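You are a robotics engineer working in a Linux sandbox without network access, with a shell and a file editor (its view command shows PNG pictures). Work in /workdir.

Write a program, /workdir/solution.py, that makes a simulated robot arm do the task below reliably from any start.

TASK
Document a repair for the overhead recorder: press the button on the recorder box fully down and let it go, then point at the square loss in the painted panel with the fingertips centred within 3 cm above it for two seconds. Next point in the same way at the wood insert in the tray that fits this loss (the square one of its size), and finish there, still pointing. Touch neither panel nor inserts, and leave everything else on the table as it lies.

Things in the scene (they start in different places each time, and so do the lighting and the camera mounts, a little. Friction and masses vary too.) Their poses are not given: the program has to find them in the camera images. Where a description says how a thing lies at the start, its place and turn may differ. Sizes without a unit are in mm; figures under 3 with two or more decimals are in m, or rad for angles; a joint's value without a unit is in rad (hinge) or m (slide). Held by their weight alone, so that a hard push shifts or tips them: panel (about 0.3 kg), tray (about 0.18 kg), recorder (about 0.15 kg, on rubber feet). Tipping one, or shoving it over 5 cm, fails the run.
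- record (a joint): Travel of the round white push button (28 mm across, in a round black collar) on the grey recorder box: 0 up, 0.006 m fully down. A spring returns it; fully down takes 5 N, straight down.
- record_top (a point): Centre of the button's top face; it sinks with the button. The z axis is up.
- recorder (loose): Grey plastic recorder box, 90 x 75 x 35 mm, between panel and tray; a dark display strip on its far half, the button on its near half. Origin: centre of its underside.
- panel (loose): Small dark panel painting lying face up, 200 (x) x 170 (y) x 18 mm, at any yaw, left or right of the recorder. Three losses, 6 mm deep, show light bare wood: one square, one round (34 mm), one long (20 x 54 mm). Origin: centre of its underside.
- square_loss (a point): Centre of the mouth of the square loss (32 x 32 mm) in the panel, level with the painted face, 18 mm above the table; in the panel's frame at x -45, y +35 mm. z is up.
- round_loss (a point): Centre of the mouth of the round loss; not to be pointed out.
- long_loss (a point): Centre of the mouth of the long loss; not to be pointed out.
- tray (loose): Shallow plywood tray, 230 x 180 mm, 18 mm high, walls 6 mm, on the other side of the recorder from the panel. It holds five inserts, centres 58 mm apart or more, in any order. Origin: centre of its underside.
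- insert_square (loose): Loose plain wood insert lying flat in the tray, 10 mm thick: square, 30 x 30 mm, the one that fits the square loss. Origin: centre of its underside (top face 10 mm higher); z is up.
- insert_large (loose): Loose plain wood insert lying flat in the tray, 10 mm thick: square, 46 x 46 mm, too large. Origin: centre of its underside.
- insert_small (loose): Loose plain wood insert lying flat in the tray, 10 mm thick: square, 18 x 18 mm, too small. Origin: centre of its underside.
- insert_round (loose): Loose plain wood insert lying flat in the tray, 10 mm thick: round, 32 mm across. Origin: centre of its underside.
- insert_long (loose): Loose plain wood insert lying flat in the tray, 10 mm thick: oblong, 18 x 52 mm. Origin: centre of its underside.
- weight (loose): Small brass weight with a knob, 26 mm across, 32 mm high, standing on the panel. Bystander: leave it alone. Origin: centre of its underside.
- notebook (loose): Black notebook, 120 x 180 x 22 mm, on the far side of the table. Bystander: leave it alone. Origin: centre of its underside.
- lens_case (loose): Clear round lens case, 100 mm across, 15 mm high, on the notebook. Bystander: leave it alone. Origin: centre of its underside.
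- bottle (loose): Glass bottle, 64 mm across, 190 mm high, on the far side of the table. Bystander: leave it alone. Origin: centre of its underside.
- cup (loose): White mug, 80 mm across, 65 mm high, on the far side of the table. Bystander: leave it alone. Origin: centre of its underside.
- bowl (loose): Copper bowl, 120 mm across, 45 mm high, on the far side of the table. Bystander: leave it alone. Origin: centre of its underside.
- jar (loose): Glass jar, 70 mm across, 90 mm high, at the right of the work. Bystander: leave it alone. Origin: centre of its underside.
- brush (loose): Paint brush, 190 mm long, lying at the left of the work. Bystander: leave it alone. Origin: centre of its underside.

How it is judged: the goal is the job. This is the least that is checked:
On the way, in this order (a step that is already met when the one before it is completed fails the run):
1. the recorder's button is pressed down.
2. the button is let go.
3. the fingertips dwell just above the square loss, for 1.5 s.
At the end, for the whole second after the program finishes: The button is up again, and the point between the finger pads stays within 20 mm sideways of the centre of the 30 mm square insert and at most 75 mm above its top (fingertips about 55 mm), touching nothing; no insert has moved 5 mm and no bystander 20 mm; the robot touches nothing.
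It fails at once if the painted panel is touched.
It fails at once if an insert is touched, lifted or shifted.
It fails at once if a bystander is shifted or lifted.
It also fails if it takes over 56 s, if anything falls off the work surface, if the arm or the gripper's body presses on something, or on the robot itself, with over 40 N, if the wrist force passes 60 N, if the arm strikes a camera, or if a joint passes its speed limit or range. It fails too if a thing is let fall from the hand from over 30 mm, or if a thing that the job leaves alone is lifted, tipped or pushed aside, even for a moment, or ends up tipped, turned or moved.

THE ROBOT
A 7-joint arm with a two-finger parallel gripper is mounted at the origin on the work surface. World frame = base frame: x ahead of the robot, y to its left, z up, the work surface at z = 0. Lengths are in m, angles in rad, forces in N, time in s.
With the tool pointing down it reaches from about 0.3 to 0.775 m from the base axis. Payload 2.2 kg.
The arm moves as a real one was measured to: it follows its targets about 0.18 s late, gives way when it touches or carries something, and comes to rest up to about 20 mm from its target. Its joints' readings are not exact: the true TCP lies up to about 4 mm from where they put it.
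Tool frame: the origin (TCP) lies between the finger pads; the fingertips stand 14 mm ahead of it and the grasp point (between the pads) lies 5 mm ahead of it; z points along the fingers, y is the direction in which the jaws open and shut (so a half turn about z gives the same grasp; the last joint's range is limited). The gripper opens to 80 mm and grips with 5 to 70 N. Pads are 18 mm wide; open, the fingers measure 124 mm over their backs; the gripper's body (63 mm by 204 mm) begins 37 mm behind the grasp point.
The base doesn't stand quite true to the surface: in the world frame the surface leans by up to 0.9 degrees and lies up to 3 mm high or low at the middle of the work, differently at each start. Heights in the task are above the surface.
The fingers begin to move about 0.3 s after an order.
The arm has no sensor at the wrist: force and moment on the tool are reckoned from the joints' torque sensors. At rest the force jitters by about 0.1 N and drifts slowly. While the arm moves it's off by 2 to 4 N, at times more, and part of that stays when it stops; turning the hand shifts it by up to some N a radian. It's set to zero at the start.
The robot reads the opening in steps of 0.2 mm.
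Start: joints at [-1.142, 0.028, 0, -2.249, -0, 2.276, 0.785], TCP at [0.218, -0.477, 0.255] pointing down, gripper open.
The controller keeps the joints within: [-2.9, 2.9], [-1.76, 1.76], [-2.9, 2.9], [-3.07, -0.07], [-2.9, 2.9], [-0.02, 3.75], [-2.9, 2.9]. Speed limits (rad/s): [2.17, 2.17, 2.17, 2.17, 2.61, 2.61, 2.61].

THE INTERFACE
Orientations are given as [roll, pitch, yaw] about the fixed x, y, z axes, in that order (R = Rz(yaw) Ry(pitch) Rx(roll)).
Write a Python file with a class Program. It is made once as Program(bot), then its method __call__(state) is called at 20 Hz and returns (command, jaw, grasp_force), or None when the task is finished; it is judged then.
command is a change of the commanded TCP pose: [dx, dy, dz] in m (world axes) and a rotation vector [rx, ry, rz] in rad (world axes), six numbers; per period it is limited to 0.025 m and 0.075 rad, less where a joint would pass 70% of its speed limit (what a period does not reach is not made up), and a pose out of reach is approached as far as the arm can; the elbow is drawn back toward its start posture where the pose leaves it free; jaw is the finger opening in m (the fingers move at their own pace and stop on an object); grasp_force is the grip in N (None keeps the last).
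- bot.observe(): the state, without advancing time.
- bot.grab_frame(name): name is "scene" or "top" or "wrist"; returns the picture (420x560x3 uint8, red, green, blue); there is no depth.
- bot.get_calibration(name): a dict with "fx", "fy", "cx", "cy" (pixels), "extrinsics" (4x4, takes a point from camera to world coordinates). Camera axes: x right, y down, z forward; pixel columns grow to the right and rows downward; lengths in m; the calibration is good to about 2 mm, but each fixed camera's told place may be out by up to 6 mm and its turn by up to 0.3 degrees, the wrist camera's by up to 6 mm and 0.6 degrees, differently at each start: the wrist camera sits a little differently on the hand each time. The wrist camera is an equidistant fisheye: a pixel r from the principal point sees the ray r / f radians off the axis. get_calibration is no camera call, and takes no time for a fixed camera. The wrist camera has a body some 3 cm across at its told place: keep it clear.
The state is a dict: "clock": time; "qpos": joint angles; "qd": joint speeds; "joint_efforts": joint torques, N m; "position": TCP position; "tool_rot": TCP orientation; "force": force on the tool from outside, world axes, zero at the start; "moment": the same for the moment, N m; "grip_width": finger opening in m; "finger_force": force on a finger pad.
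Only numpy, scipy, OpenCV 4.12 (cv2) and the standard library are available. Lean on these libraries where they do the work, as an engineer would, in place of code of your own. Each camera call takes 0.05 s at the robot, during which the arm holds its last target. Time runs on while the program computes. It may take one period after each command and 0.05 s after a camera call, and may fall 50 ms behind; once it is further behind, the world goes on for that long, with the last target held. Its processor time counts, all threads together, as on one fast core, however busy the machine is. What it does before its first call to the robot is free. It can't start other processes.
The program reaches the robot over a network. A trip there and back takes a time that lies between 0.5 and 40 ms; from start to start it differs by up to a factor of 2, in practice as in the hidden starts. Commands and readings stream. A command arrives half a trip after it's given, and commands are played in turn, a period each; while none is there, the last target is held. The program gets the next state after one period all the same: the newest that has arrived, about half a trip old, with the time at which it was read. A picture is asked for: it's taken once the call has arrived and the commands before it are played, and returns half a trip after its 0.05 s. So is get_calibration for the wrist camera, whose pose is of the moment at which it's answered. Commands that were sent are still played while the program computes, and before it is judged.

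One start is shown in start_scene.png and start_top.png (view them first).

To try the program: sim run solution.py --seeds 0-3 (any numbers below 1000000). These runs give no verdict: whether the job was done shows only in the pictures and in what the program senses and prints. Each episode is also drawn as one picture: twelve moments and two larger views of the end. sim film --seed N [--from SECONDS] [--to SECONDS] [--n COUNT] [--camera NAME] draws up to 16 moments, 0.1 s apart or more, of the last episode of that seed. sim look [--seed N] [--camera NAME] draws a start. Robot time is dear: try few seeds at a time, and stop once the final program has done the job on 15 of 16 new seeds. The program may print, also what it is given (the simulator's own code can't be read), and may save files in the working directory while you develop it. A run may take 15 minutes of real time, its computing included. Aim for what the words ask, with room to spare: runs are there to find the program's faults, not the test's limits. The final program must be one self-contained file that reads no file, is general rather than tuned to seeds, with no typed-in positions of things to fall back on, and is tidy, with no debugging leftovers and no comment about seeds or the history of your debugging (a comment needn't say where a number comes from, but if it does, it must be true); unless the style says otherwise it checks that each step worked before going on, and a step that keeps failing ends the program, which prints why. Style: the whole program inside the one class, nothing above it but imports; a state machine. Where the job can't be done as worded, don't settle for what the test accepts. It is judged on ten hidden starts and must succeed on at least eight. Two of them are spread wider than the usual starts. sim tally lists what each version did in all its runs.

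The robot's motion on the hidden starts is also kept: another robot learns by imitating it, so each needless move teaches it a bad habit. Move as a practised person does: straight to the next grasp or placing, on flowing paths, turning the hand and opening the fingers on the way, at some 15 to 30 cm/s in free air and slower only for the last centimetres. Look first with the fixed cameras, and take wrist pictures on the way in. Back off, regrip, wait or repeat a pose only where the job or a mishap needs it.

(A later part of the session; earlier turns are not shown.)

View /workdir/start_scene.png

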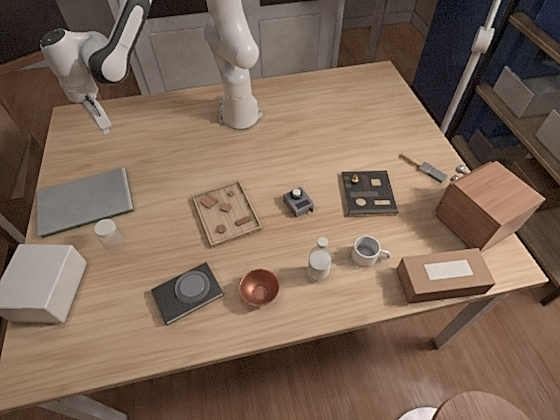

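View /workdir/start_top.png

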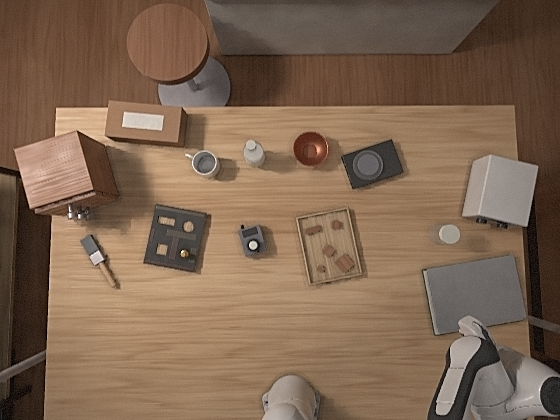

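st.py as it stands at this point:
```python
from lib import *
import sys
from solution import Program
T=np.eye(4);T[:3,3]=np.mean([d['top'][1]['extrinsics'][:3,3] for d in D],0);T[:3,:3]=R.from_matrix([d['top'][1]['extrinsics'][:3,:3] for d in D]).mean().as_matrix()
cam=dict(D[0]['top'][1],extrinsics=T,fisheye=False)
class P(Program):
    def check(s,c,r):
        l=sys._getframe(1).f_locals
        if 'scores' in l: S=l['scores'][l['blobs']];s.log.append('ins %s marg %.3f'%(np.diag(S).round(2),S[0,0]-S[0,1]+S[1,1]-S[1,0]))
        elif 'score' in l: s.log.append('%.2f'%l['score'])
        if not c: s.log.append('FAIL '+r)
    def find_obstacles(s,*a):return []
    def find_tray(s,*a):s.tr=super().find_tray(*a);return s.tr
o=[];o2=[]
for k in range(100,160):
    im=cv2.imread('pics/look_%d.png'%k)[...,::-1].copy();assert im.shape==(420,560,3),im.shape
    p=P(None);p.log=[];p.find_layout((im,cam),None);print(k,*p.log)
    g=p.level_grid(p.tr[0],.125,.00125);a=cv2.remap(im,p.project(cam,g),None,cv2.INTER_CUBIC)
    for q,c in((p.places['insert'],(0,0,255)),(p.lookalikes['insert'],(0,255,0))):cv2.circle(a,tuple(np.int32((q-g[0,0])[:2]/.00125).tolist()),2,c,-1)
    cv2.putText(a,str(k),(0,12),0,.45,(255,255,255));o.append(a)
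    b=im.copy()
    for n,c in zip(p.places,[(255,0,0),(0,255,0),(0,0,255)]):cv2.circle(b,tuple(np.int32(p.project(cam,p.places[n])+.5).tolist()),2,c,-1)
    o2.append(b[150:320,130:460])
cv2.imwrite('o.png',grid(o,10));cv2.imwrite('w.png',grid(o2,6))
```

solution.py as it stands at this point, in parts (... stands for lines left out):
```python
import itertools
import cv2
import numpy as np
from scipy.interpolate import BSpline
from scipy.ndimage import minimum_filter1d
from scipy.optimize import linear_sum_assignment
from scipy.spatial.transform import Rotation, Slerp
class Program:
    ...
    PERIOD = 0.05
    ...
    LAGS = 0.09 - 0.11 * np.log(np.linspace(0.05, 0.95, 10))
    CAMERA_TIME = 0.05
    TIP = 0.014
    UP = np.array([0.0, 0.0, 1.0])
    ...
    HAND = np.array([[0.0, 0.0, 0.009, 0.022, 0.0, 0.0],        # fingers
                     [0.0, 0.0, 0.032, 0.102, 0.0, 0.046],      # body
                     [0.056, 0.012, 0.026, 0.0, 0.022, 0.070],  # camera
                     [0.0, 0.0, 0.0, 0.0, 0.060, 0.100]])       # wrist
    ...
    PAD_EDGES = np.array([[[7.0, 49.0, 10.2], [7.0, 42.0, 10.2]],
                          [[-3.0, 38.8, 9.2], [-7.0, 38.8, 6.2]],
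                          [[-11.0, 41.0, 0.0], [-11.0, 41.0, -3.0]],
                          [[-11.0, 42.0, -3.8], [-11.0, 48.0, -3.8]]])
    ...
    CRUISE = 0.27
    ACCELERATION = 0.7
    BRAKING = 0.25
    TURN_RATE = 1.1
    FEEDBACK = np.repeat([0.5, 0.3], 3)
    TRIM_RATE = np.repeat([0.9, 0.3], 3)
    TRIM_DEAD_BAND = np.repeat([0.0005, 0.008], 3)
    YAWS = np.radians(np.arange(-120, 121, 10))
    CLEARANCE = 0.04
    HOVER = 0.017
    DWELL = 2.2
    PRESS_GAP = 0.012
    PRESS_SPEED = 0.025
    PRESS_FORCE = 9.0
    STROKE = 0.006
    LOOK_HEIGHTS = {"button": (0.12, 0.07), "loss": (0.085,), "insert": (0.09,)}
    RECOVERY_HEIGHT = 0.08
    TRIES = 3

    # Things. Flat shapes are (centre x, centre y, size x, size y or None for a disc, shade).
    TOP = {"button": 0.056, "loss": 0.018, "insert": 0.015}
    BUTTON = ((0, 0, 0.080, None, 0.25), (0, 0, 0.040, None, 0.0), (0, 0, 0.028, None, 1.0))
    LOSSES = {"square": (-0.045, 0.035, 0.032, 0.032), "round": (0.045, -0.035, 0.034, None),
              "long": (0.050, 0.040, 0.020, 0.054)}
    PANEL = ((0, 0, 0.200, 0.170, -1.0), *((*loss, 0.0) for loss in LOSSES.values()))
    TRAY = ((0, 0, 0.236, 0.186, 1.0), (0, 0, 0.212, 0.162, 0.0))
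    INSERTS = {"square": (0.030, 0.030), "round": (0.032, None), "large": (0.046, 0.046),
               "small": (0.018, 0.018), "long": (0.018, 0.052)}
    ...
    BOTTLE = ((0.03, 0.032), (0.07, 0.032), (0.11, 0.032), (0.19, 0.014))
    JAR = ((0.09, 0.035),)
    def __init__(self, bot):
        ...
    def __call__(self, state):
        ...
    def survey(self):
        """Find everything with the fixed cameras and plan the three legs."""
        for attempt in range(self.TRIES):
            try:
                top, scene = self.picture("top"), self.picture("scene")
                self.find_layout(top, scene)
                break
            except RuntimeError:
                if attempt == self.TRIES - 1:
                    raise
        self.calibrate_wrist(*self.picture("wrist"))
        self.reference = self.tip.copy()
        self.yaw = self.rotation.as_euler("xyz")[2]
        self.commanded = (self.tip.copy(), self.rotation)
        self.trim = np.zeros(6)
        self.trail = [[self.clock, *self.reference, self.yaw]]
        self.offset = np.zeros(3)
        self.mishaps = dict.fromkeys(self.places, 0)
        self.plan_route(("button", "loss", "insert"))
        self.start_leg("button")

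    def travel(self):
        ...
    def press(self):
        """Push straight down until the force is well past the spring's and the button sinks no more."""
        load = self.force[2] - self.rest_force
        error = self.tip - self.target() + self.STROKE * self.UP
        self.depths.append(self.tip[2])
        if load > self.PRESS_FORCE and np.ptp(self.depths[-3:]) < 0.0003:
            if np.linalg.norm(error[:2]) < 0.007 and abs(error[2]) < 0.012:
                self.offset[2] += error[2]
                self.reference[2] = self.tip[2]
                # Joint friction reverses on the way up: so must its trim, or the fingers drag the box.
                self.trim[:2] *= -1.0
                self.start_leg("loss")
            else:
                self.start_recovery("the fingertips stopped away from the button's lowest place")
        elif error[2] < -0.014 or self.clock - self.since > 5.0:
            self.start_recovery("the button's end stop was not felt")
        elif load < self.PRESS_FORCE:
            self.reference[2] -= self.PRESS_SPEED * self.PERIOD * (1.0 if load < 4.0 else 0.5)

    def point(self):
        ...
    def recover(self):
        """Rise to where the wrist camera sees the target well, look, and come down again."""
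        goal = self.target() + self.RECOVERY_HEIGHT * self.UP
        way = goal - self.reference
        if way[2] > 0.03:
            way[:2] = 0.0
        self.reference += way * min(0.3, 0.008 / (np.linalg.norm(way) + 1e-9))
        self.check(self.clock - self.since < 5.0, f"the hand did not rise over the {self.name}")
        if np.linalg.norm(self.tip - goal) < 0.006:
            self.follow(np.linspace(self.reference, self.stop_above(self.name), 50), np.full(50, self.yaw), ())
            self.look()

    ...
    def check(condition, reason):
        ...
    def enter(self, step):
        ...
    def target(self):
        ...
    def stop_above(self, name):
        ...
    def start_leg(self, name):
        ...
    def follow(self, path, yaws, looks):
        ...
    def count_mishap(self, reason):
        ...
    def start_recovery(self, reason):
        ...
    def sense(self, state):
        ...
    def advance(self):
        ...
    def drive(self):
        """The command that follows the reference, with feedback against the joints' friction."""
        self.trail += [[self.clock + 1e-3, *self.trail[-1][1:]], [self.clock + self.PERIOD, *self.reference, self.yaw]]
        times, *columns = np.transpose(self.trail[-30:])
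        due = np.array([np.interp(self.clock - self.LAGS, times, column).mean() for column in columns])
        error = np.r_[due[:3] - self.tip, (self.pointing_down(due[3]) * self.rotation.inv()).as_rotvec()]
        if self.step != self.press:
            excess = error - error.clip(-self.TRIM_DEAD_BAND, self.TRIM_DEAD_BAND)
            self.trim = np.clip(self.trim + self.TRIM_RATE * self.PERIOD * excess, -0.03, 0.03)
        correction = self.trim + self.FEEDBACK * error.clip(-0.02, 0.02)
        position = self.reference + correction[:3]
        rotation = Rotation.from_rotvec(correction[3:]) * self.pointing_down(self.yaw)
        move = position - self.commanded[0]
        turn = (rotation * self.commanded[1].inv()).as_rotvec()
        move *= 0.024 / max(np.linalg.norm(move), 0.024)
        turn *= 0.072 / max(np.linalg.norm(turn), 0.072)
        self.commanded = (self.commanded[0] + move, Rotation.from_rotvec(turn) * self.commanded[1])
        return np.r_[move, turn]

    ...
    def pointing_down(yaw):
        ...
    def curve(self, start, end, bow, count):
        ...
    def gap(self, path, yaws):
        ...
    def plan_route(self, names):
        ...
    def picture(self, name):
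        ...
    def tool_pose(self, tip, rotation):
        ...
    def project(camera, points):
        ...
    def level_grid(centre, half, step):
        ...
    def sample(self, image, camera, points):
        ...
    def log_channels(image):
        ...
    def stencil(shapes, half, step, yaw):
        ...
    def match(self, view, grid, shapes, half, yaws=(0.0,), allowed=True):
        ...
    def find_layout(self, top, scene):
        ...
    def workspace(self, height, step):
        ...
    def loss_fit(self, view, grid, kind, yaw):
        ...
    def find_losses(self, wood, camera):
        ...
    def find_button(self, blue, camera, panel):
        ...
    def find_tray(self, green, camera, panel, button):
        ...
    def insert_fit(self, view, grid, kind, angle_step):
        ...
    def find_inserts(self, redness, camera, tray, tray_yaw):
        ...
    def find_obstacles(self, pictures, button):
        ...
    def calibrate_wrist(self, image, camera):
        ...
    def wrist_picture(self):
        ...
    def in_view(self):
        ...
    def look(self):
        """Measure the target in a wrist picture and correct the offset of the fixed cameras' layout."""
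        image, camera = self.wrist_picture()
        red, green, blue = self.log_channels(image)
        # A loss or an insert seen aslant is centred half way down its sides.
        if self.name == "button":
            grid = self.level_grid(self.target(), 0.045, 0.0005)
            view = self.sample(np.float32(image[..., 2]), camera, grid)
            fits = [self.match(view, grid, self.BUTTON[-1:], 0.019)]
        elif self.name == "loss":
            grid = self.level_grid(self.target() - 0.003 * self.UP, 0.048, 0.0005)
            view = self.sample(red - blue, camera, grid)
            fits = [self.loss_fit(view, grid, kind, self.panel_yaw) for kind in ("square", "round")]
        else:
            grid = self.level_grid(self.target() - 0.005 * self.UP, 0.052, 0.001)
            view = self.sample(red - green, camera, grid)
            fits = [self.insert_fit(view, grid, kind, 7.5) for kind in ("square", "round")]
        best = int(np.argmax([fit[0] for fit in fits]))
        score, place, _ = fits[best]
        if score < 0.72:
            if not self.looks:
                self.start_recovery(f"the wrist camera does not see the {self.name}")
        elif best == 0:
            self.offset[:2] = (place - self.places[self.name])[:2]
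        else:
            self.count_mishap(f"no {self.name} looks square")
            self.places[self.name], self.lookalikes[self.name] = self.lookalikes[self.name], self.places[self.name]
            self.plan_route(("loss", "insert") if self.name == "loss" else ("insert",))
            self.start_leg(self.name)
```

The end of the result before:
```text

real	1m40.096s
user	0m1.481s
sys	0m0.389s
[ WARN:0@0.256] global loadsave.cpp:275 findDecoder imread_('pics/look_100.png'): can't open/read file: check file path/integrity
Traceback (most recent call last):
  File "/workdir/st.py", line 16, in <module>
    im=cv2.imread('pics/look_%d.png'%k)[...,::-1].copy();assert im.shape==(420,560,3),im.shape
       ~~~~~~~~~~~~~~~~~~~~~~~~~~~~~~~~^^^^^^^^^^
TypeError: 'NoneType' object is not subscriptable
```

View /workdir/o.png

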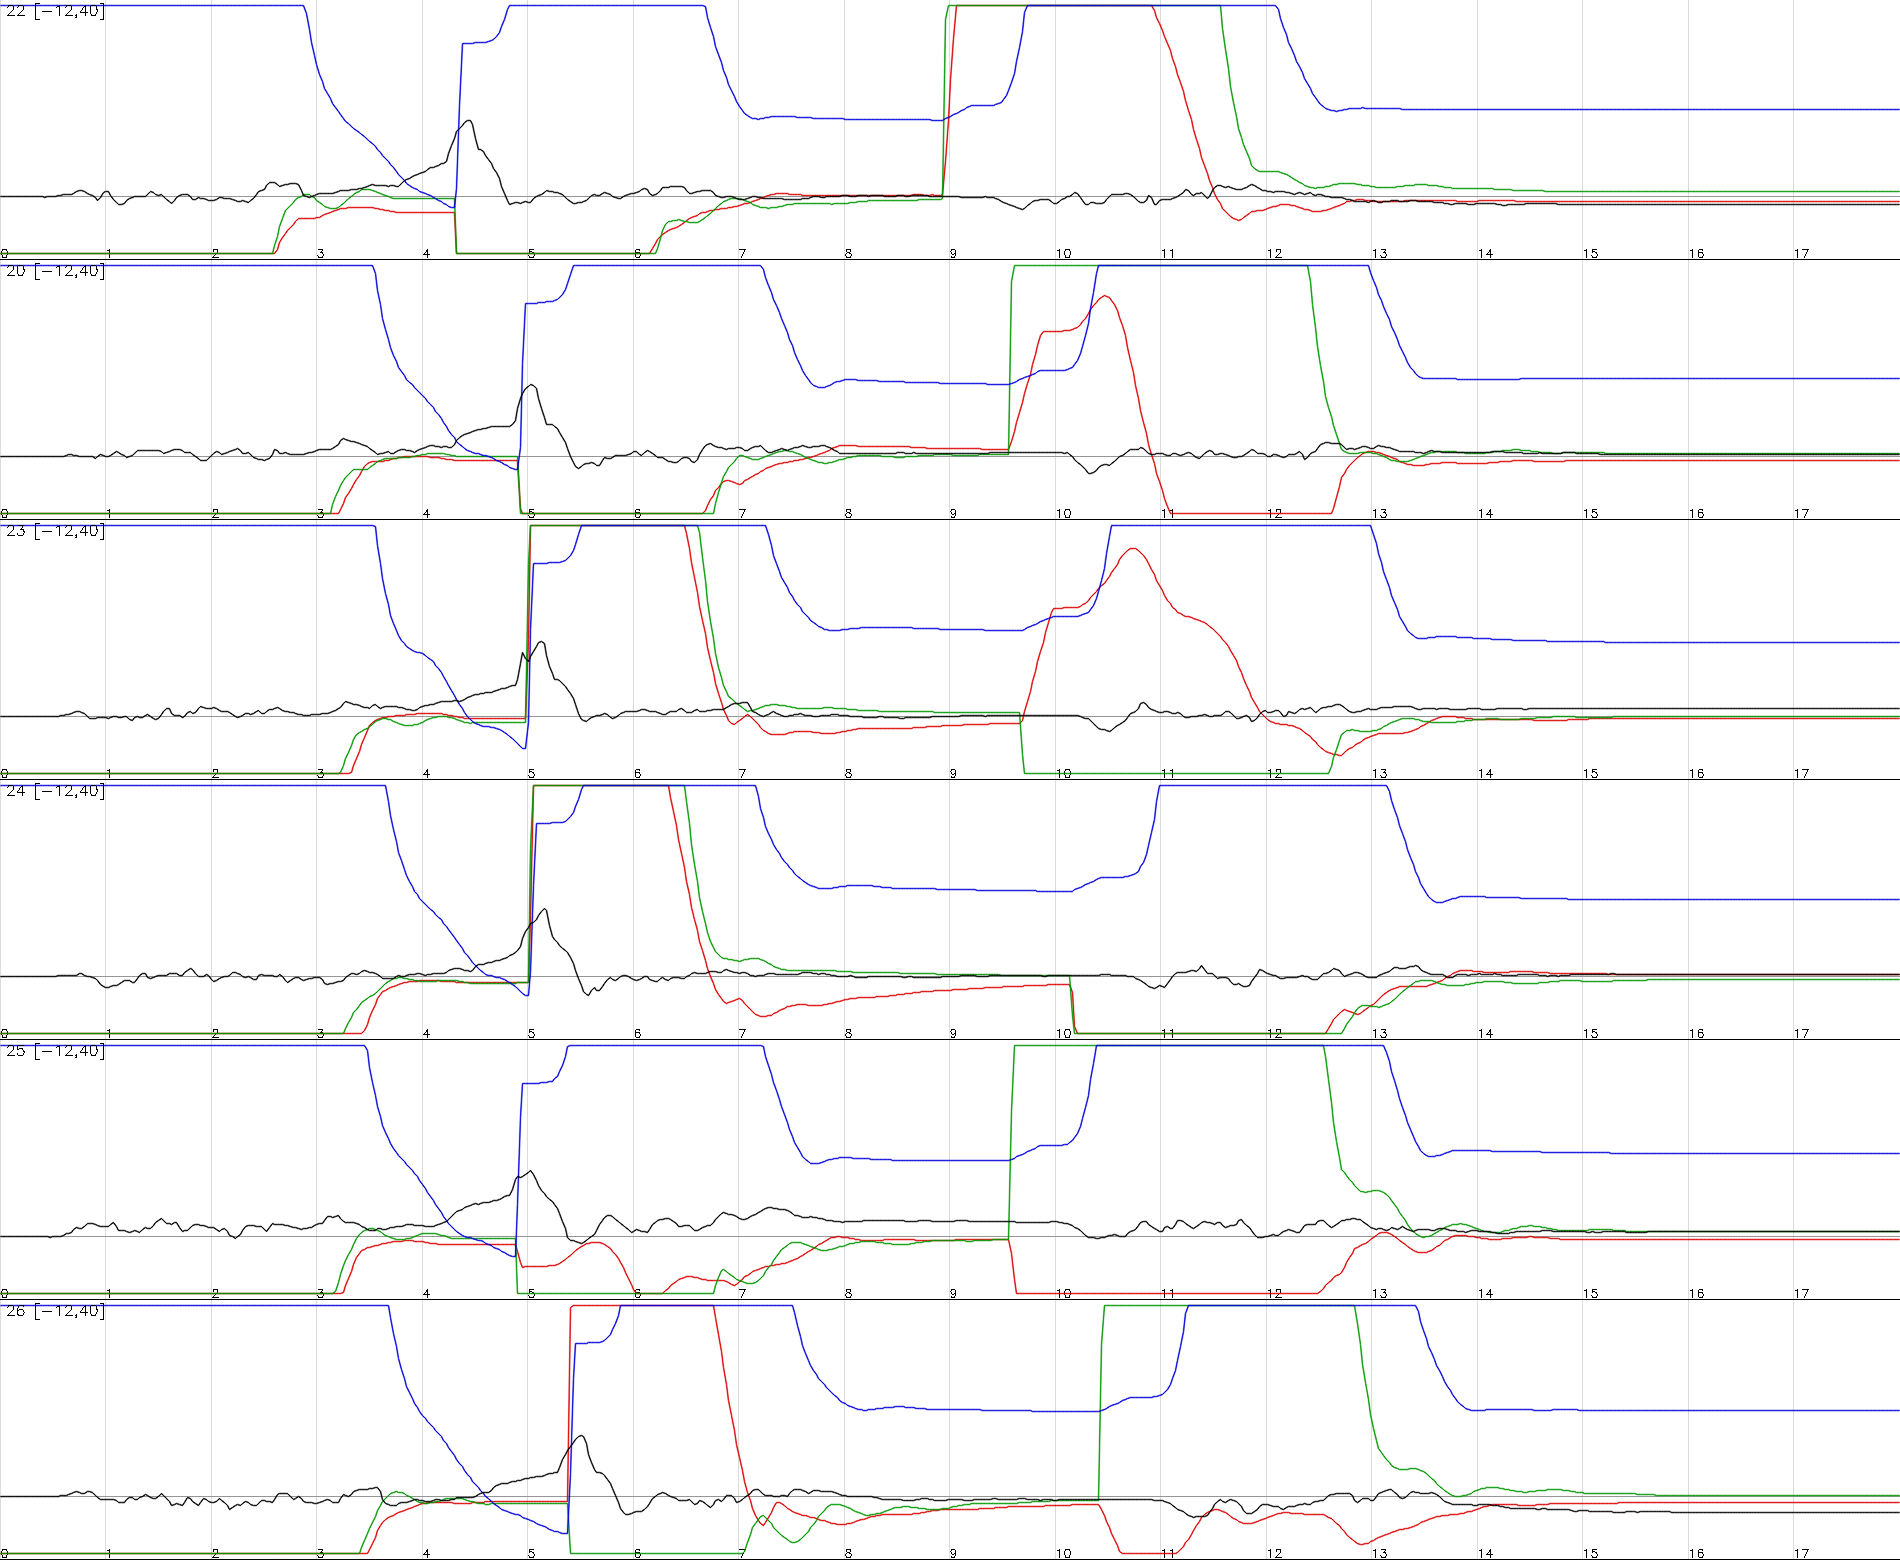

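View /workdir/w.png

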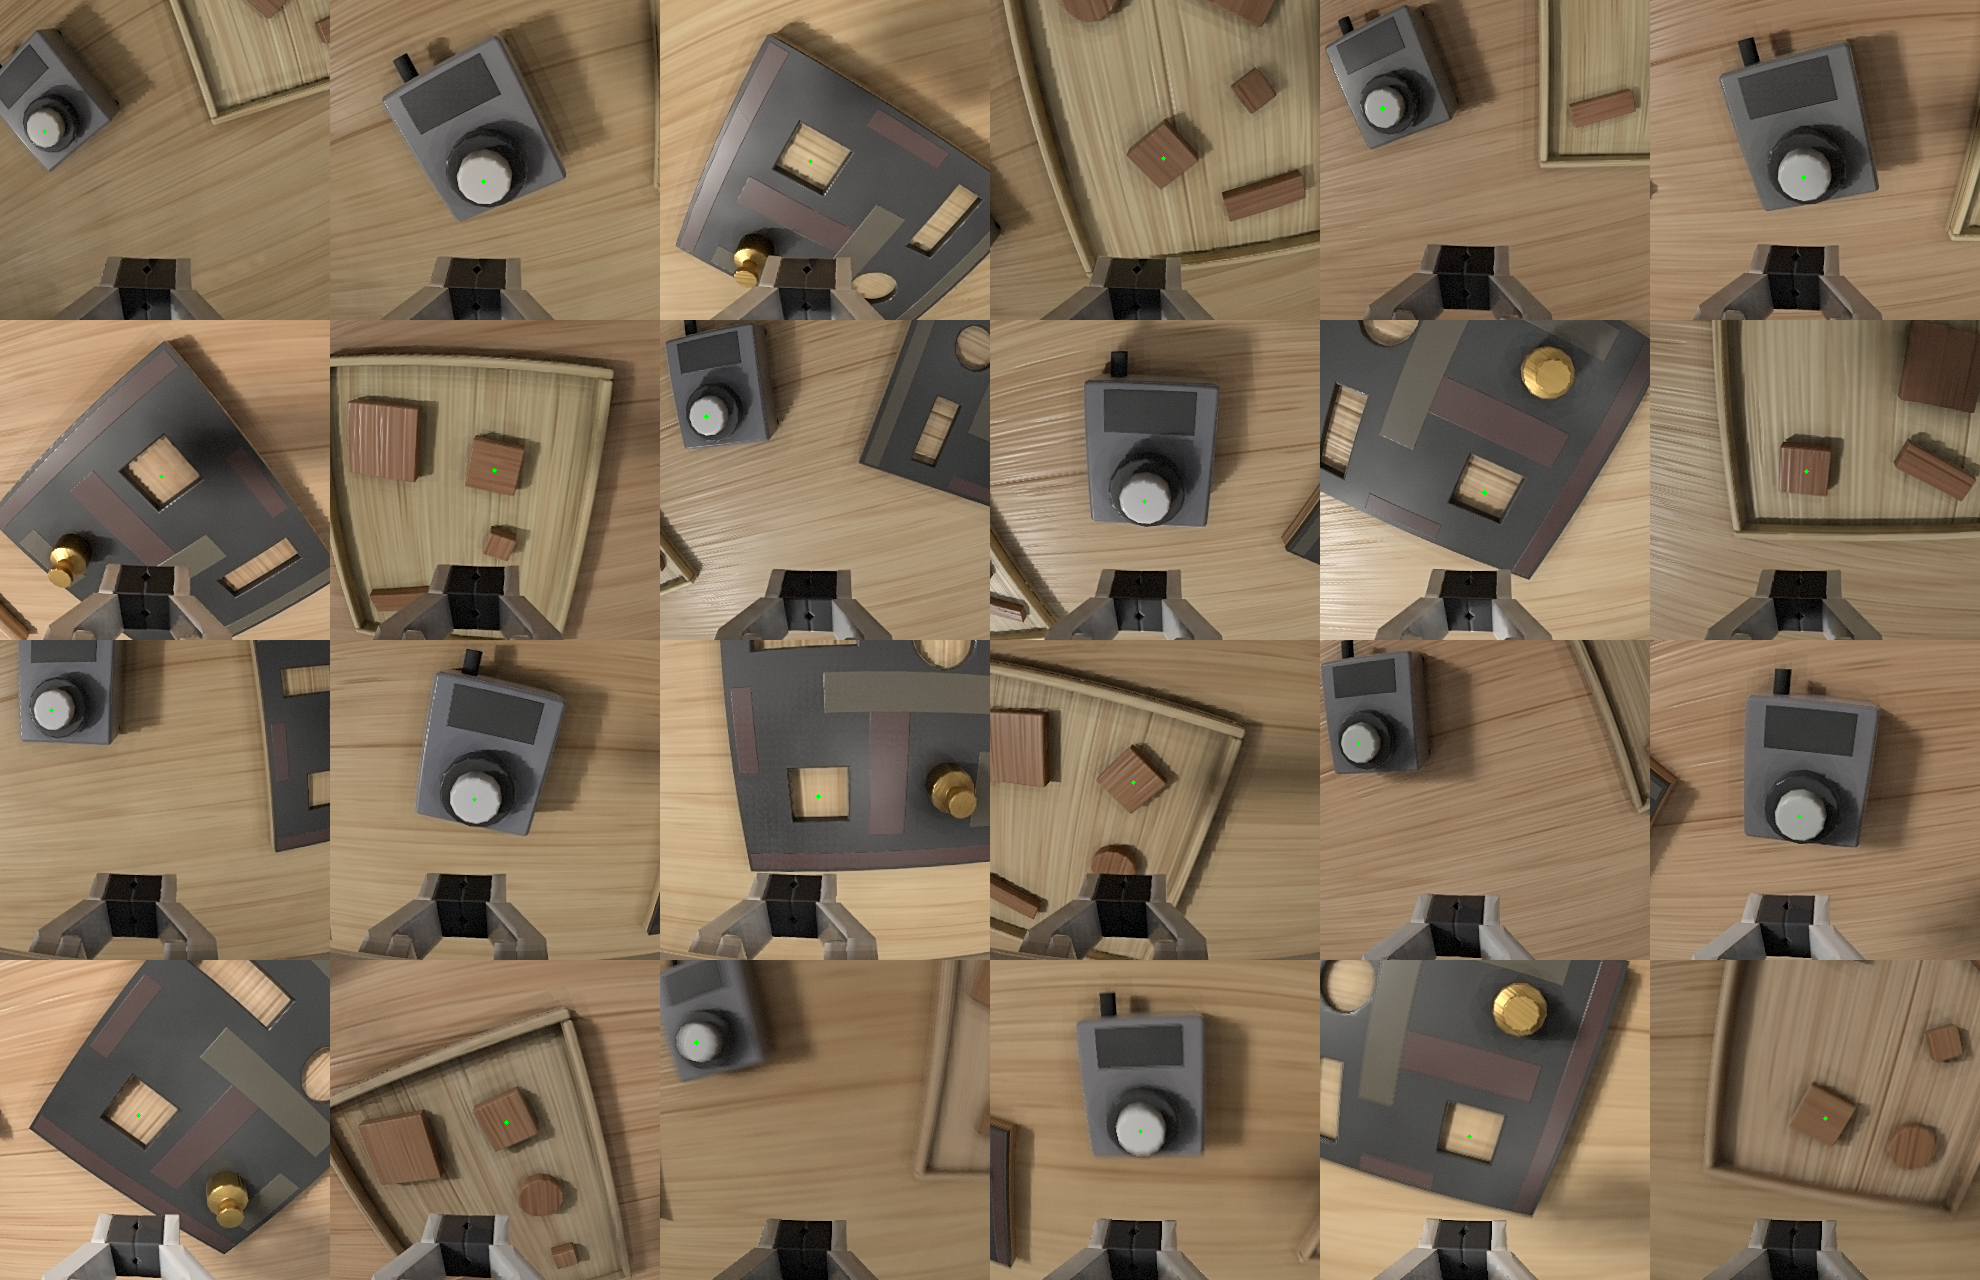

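```bash
cd /workdir; python3 - <<'E'
s=open('solution.py').read()
def rep(a,b):
    global s
    assert s.count(a)==1,a
    s=s.replace(a,b)
rep("""                # Joint friction reverses on the way up: so must its trim, or the fingers drag the box.
                self.trim[:2] *= -1.0
""","""                self.released = self.clock
""")
rep("""        position = self.reference + correction[:3]
""","""        # Joint friction reverses as the hand leaves the button: so must its trim, or the fingers drag the box.
        correction[:2] -= 2 * self.trim[:2] * np.clip(2 * (self.released + 1.0 - self.clock), 0, 1)
        position = self.reference + correction[:3]
""")
rep("        self.offset = np.zeros(3)\n","        self.offset = np.zeros(3)\n        self.released = -np.inf\n")
rep("if score < 0.72:","if score < self.LEAST_SCORE[self.name]:")
rep("    RECOVERY_HEIGHT",'    LEAST_SCORE = {"button": 0.65, "loss": 0.72, "insert": 0.72}\n    RECOVERY_HEIGHT')
open('solution.py','w').write(s)
E
ls pics | grep look | sort -t_ -k2 -n | sed -n '1,3p;$p'; n=$(ls pics | grep look | sed 's/look_//;s/.png//' | sort -n | sed -n 2p); sed -i "s/look_%d.png'%k/look_%d.png'%(k-100+$n)/" st.py; OMP_NUM_THREADS=1 python3 st.py
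```

View /workdir/o.png

View /workdir/w.png

```text
look_1.png
look_2.png
look_3.png
look_61.png
100 0.89 0.91 0.49 ins [0.89 0.95 0.92 0.83 0.9 ] marg 0.081
101 0.91 0.89 0.43 ins [0.88 0.85 0.89 0.86 0.86] marg 0.002
102 0.91 0.85 0.42 ins [0.92 0.93 0.89 0.87 0.89] marg 0.039
103 0.93 0.86 0.45 ins [0.89 0.93 0.88 0.89 0.91] marg 0.090
104 0.91 0.82 0.42 ins [0.87 0.94 0.91 0.87 0.91] marg 0.047
105 0.89 0.84 0.45 ins [0.89 0.91 0.89 0.93 0.89] marg 0.026
106 0.93 0.83 0.51 ins [0.85 0.93 0.87 0.89 0.91] marg 0.056
107 0.92 0.82 0.45 ins [0.91 0.93 0.91 0.87 0.88] marg 0.040
108 0.90 0.87 0.47 ins [0.8  0.79 0.83 0.82 0.88] marg 0.015
109 0.93 0.88 0.42 ins [0.85 0.95 0.84 0.9  0.91] marg 0.064
110 0.92 0.82 0.44 ins [0.92 0.88 0.84 0.89 0.89] marg 0.037
111 0.94 0.87 0.48 ins [0.94 0.92 0.93 0.92 0.91] marg 0.029
112 0.92 0.87 0.50 ins [0.92 0.93 0.9  0.87 0.88] marg 0.058
113 0.94 0.90 0.53 ins [0.89 0.94 0.9  0.88 0.9 ] marg 0.036
114 0.91 0.86 0.46 ins [0.82 0.83 0.76 0.86 0.82] marg 0.015
115 0.89 0.89 0.42 ins [0.85 0.92 0.81 0.84 0.87] marg 0.030
116 0.86 0.89 0.50 ins [0.85 0.9  0.83 0.87 0.82] marg 0.036
117 0.91 0.80 0.43 ins [0.88 0.94 0.84 0.77 0.87] marg 0.064
118 0.91 0.84 0.51 ins [0.93 0.94 0.9  0.92 0.9 ] marg 0.091
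119 0.91 0.84 0.49 ins [0.84 0.89 0.87 0.91 0.86] marg 0.030
120 0.92 0.79 0.41 ins [0.9  0.91 0.91 0.89 0.87] marg 0.020
121 0.93 0.90 0.48 ins [0.93 0.95 0.93 0.94 0.94] marg 0.101
122 0.91 0.89 0.47 ins [0.86 0.85 0.9  0.86 0.8 ] marg 0.032
123 0.92 0.82 0.49 ins [0.85 0.9  0.85 0.88 0.88] marg 0.066
124 0.91 0.82 0.50 ins [0.91 0.93 0.84 0.85 0.87] marg 0.043
125 0.91 0.90 0.49 ins [0.91 0.94 0.93 0.88 0.9 ] marg 0.062
126 0.90 0.80 0.50 ins [0.92 0.95 0.9  0.88 0.93] marg 0.057
127 0.94 0.85 0.51 ins [0.88 0.89 0.88 0.85 0.82] marg 0.030
128 0.91 0.89 0.43 ins [0.92 0.95 0.9  0.93 0.88] marg 0.070
129 0.93 0.87 0.43 ins [0.9  0.95 0.87 0.9  0.87] marg 0.051
130 0.91 0.83 0.45 ins [0.91 0.95 0.92 0.92 0.93] marg 0.058
131 0.93 0.81 0.44 ins [0.84 0.91 0.91 0.88 0.89] marg 0.063
132 0.93 0.87 0.51 ins [0.82 0.88 0.77 0.82 0.87] marg 0.020
133 0.94 0.89 0.49 ins [0.86 0.96 0.89 0.83 0.93] marg 0.067
134 0.92 0.89 0.48 ins [0.88 0.87 0.9  0.83 0.88] marg 0.038
135 0.89 0.85 0.45 ins [0.89 0.88 0.86 0.81 0.83] marg 0.031
136 0.88 0.84 0.53 ins [0.91 0.93 0.89 0.87 0.9 ] marg 0.041
137 0.93 0.85 0.52 ins [0.89 0.93 0.88 0.88 0.91] marg 0.041
138 0.91 0.89 0.52 ins [0.91 0.93 0.89 0.88 0.88] marg 0.050
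139 0.92 0.87 0.48 ins [0.88 0.92 0.86 0.86 0.89] marg 0.032
140 0.89 0.88 0.47 ins [0.92 0.93 0.87 0.88 0.83] marg 0.052
141 0.91 0.85 0.47 ins [0.87 0.94 0.91 0.87 0.9 ] marg 0.037
142 0.89 0.87 0.44 ins [0.82 0.91 0.74 0.71 0.84] marg 0.042
143 0.88 0.92 0.50 ins [0.88 0.92 0.88 0.83 0.77] marg 0.059
144 0.94 0.89 0.49 ins [0.92 0.96 0.88 0.88 0.91] marg 0.077
145 0.89 0.80 0.47 ins [0.83 0.89 0.82 0.88 0.87] marg 0.018
146 0.93 0.88 0.50 ins [0.9  0.9  0.89 0.86 0.88] marg 0.045
147 0.93 0.84 0.51 ins [0.91 0.95 0.91 0.86 0.91] marg 0.042
148 0.91 0.82 0.47 ins [0.88 0.93 0.79 0.85 0.83] marg 0.066
149 0.92 0.82 0.49 ins [0.86 0.9  0.88 0.9  0.88] marg 0.033
150 0.89 0.83 0.49 ins [0.93 0.93 0.91 0.83 0.89] marg 0.025
151 0.94 0.92 0.51 ins [0.86 0.89 0.87 0.81 0.91] marg 0.034
152 0.92 0.85 0.47 ins [0.91 0.93 0.88 0.9  0.92] marg 0.042
153 0.91 0.86 0.52 ins [0.9  0.94 0.87 0.85 0.89] marg 0.051
154 0.87 0.81 0.48 ins [0.88 0.94 0.9  0.9  0.89] marg 0.058
155 0.91 0.88 0.49 ins [0.92 0.95 0.86 0.86 0.94] marg 0.054
156 0.94 0.85 0.49 ins [0.59 0.85 0.73 0.68 0.87] marg 0.014 FAIL the square insert was not found
157 0.90 0.86 0.51 ins [0.86 0.89 0.81 0.82 0.88] marg 0.043
158 0.89 0.87 0.48 ins [0.81 0.88 0.61 0.88 0.74] marg 0.065
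159 0.93 0.83 0.46 ins [0.9  0.94 0.9  0.84 0.92] marg 0.055
```

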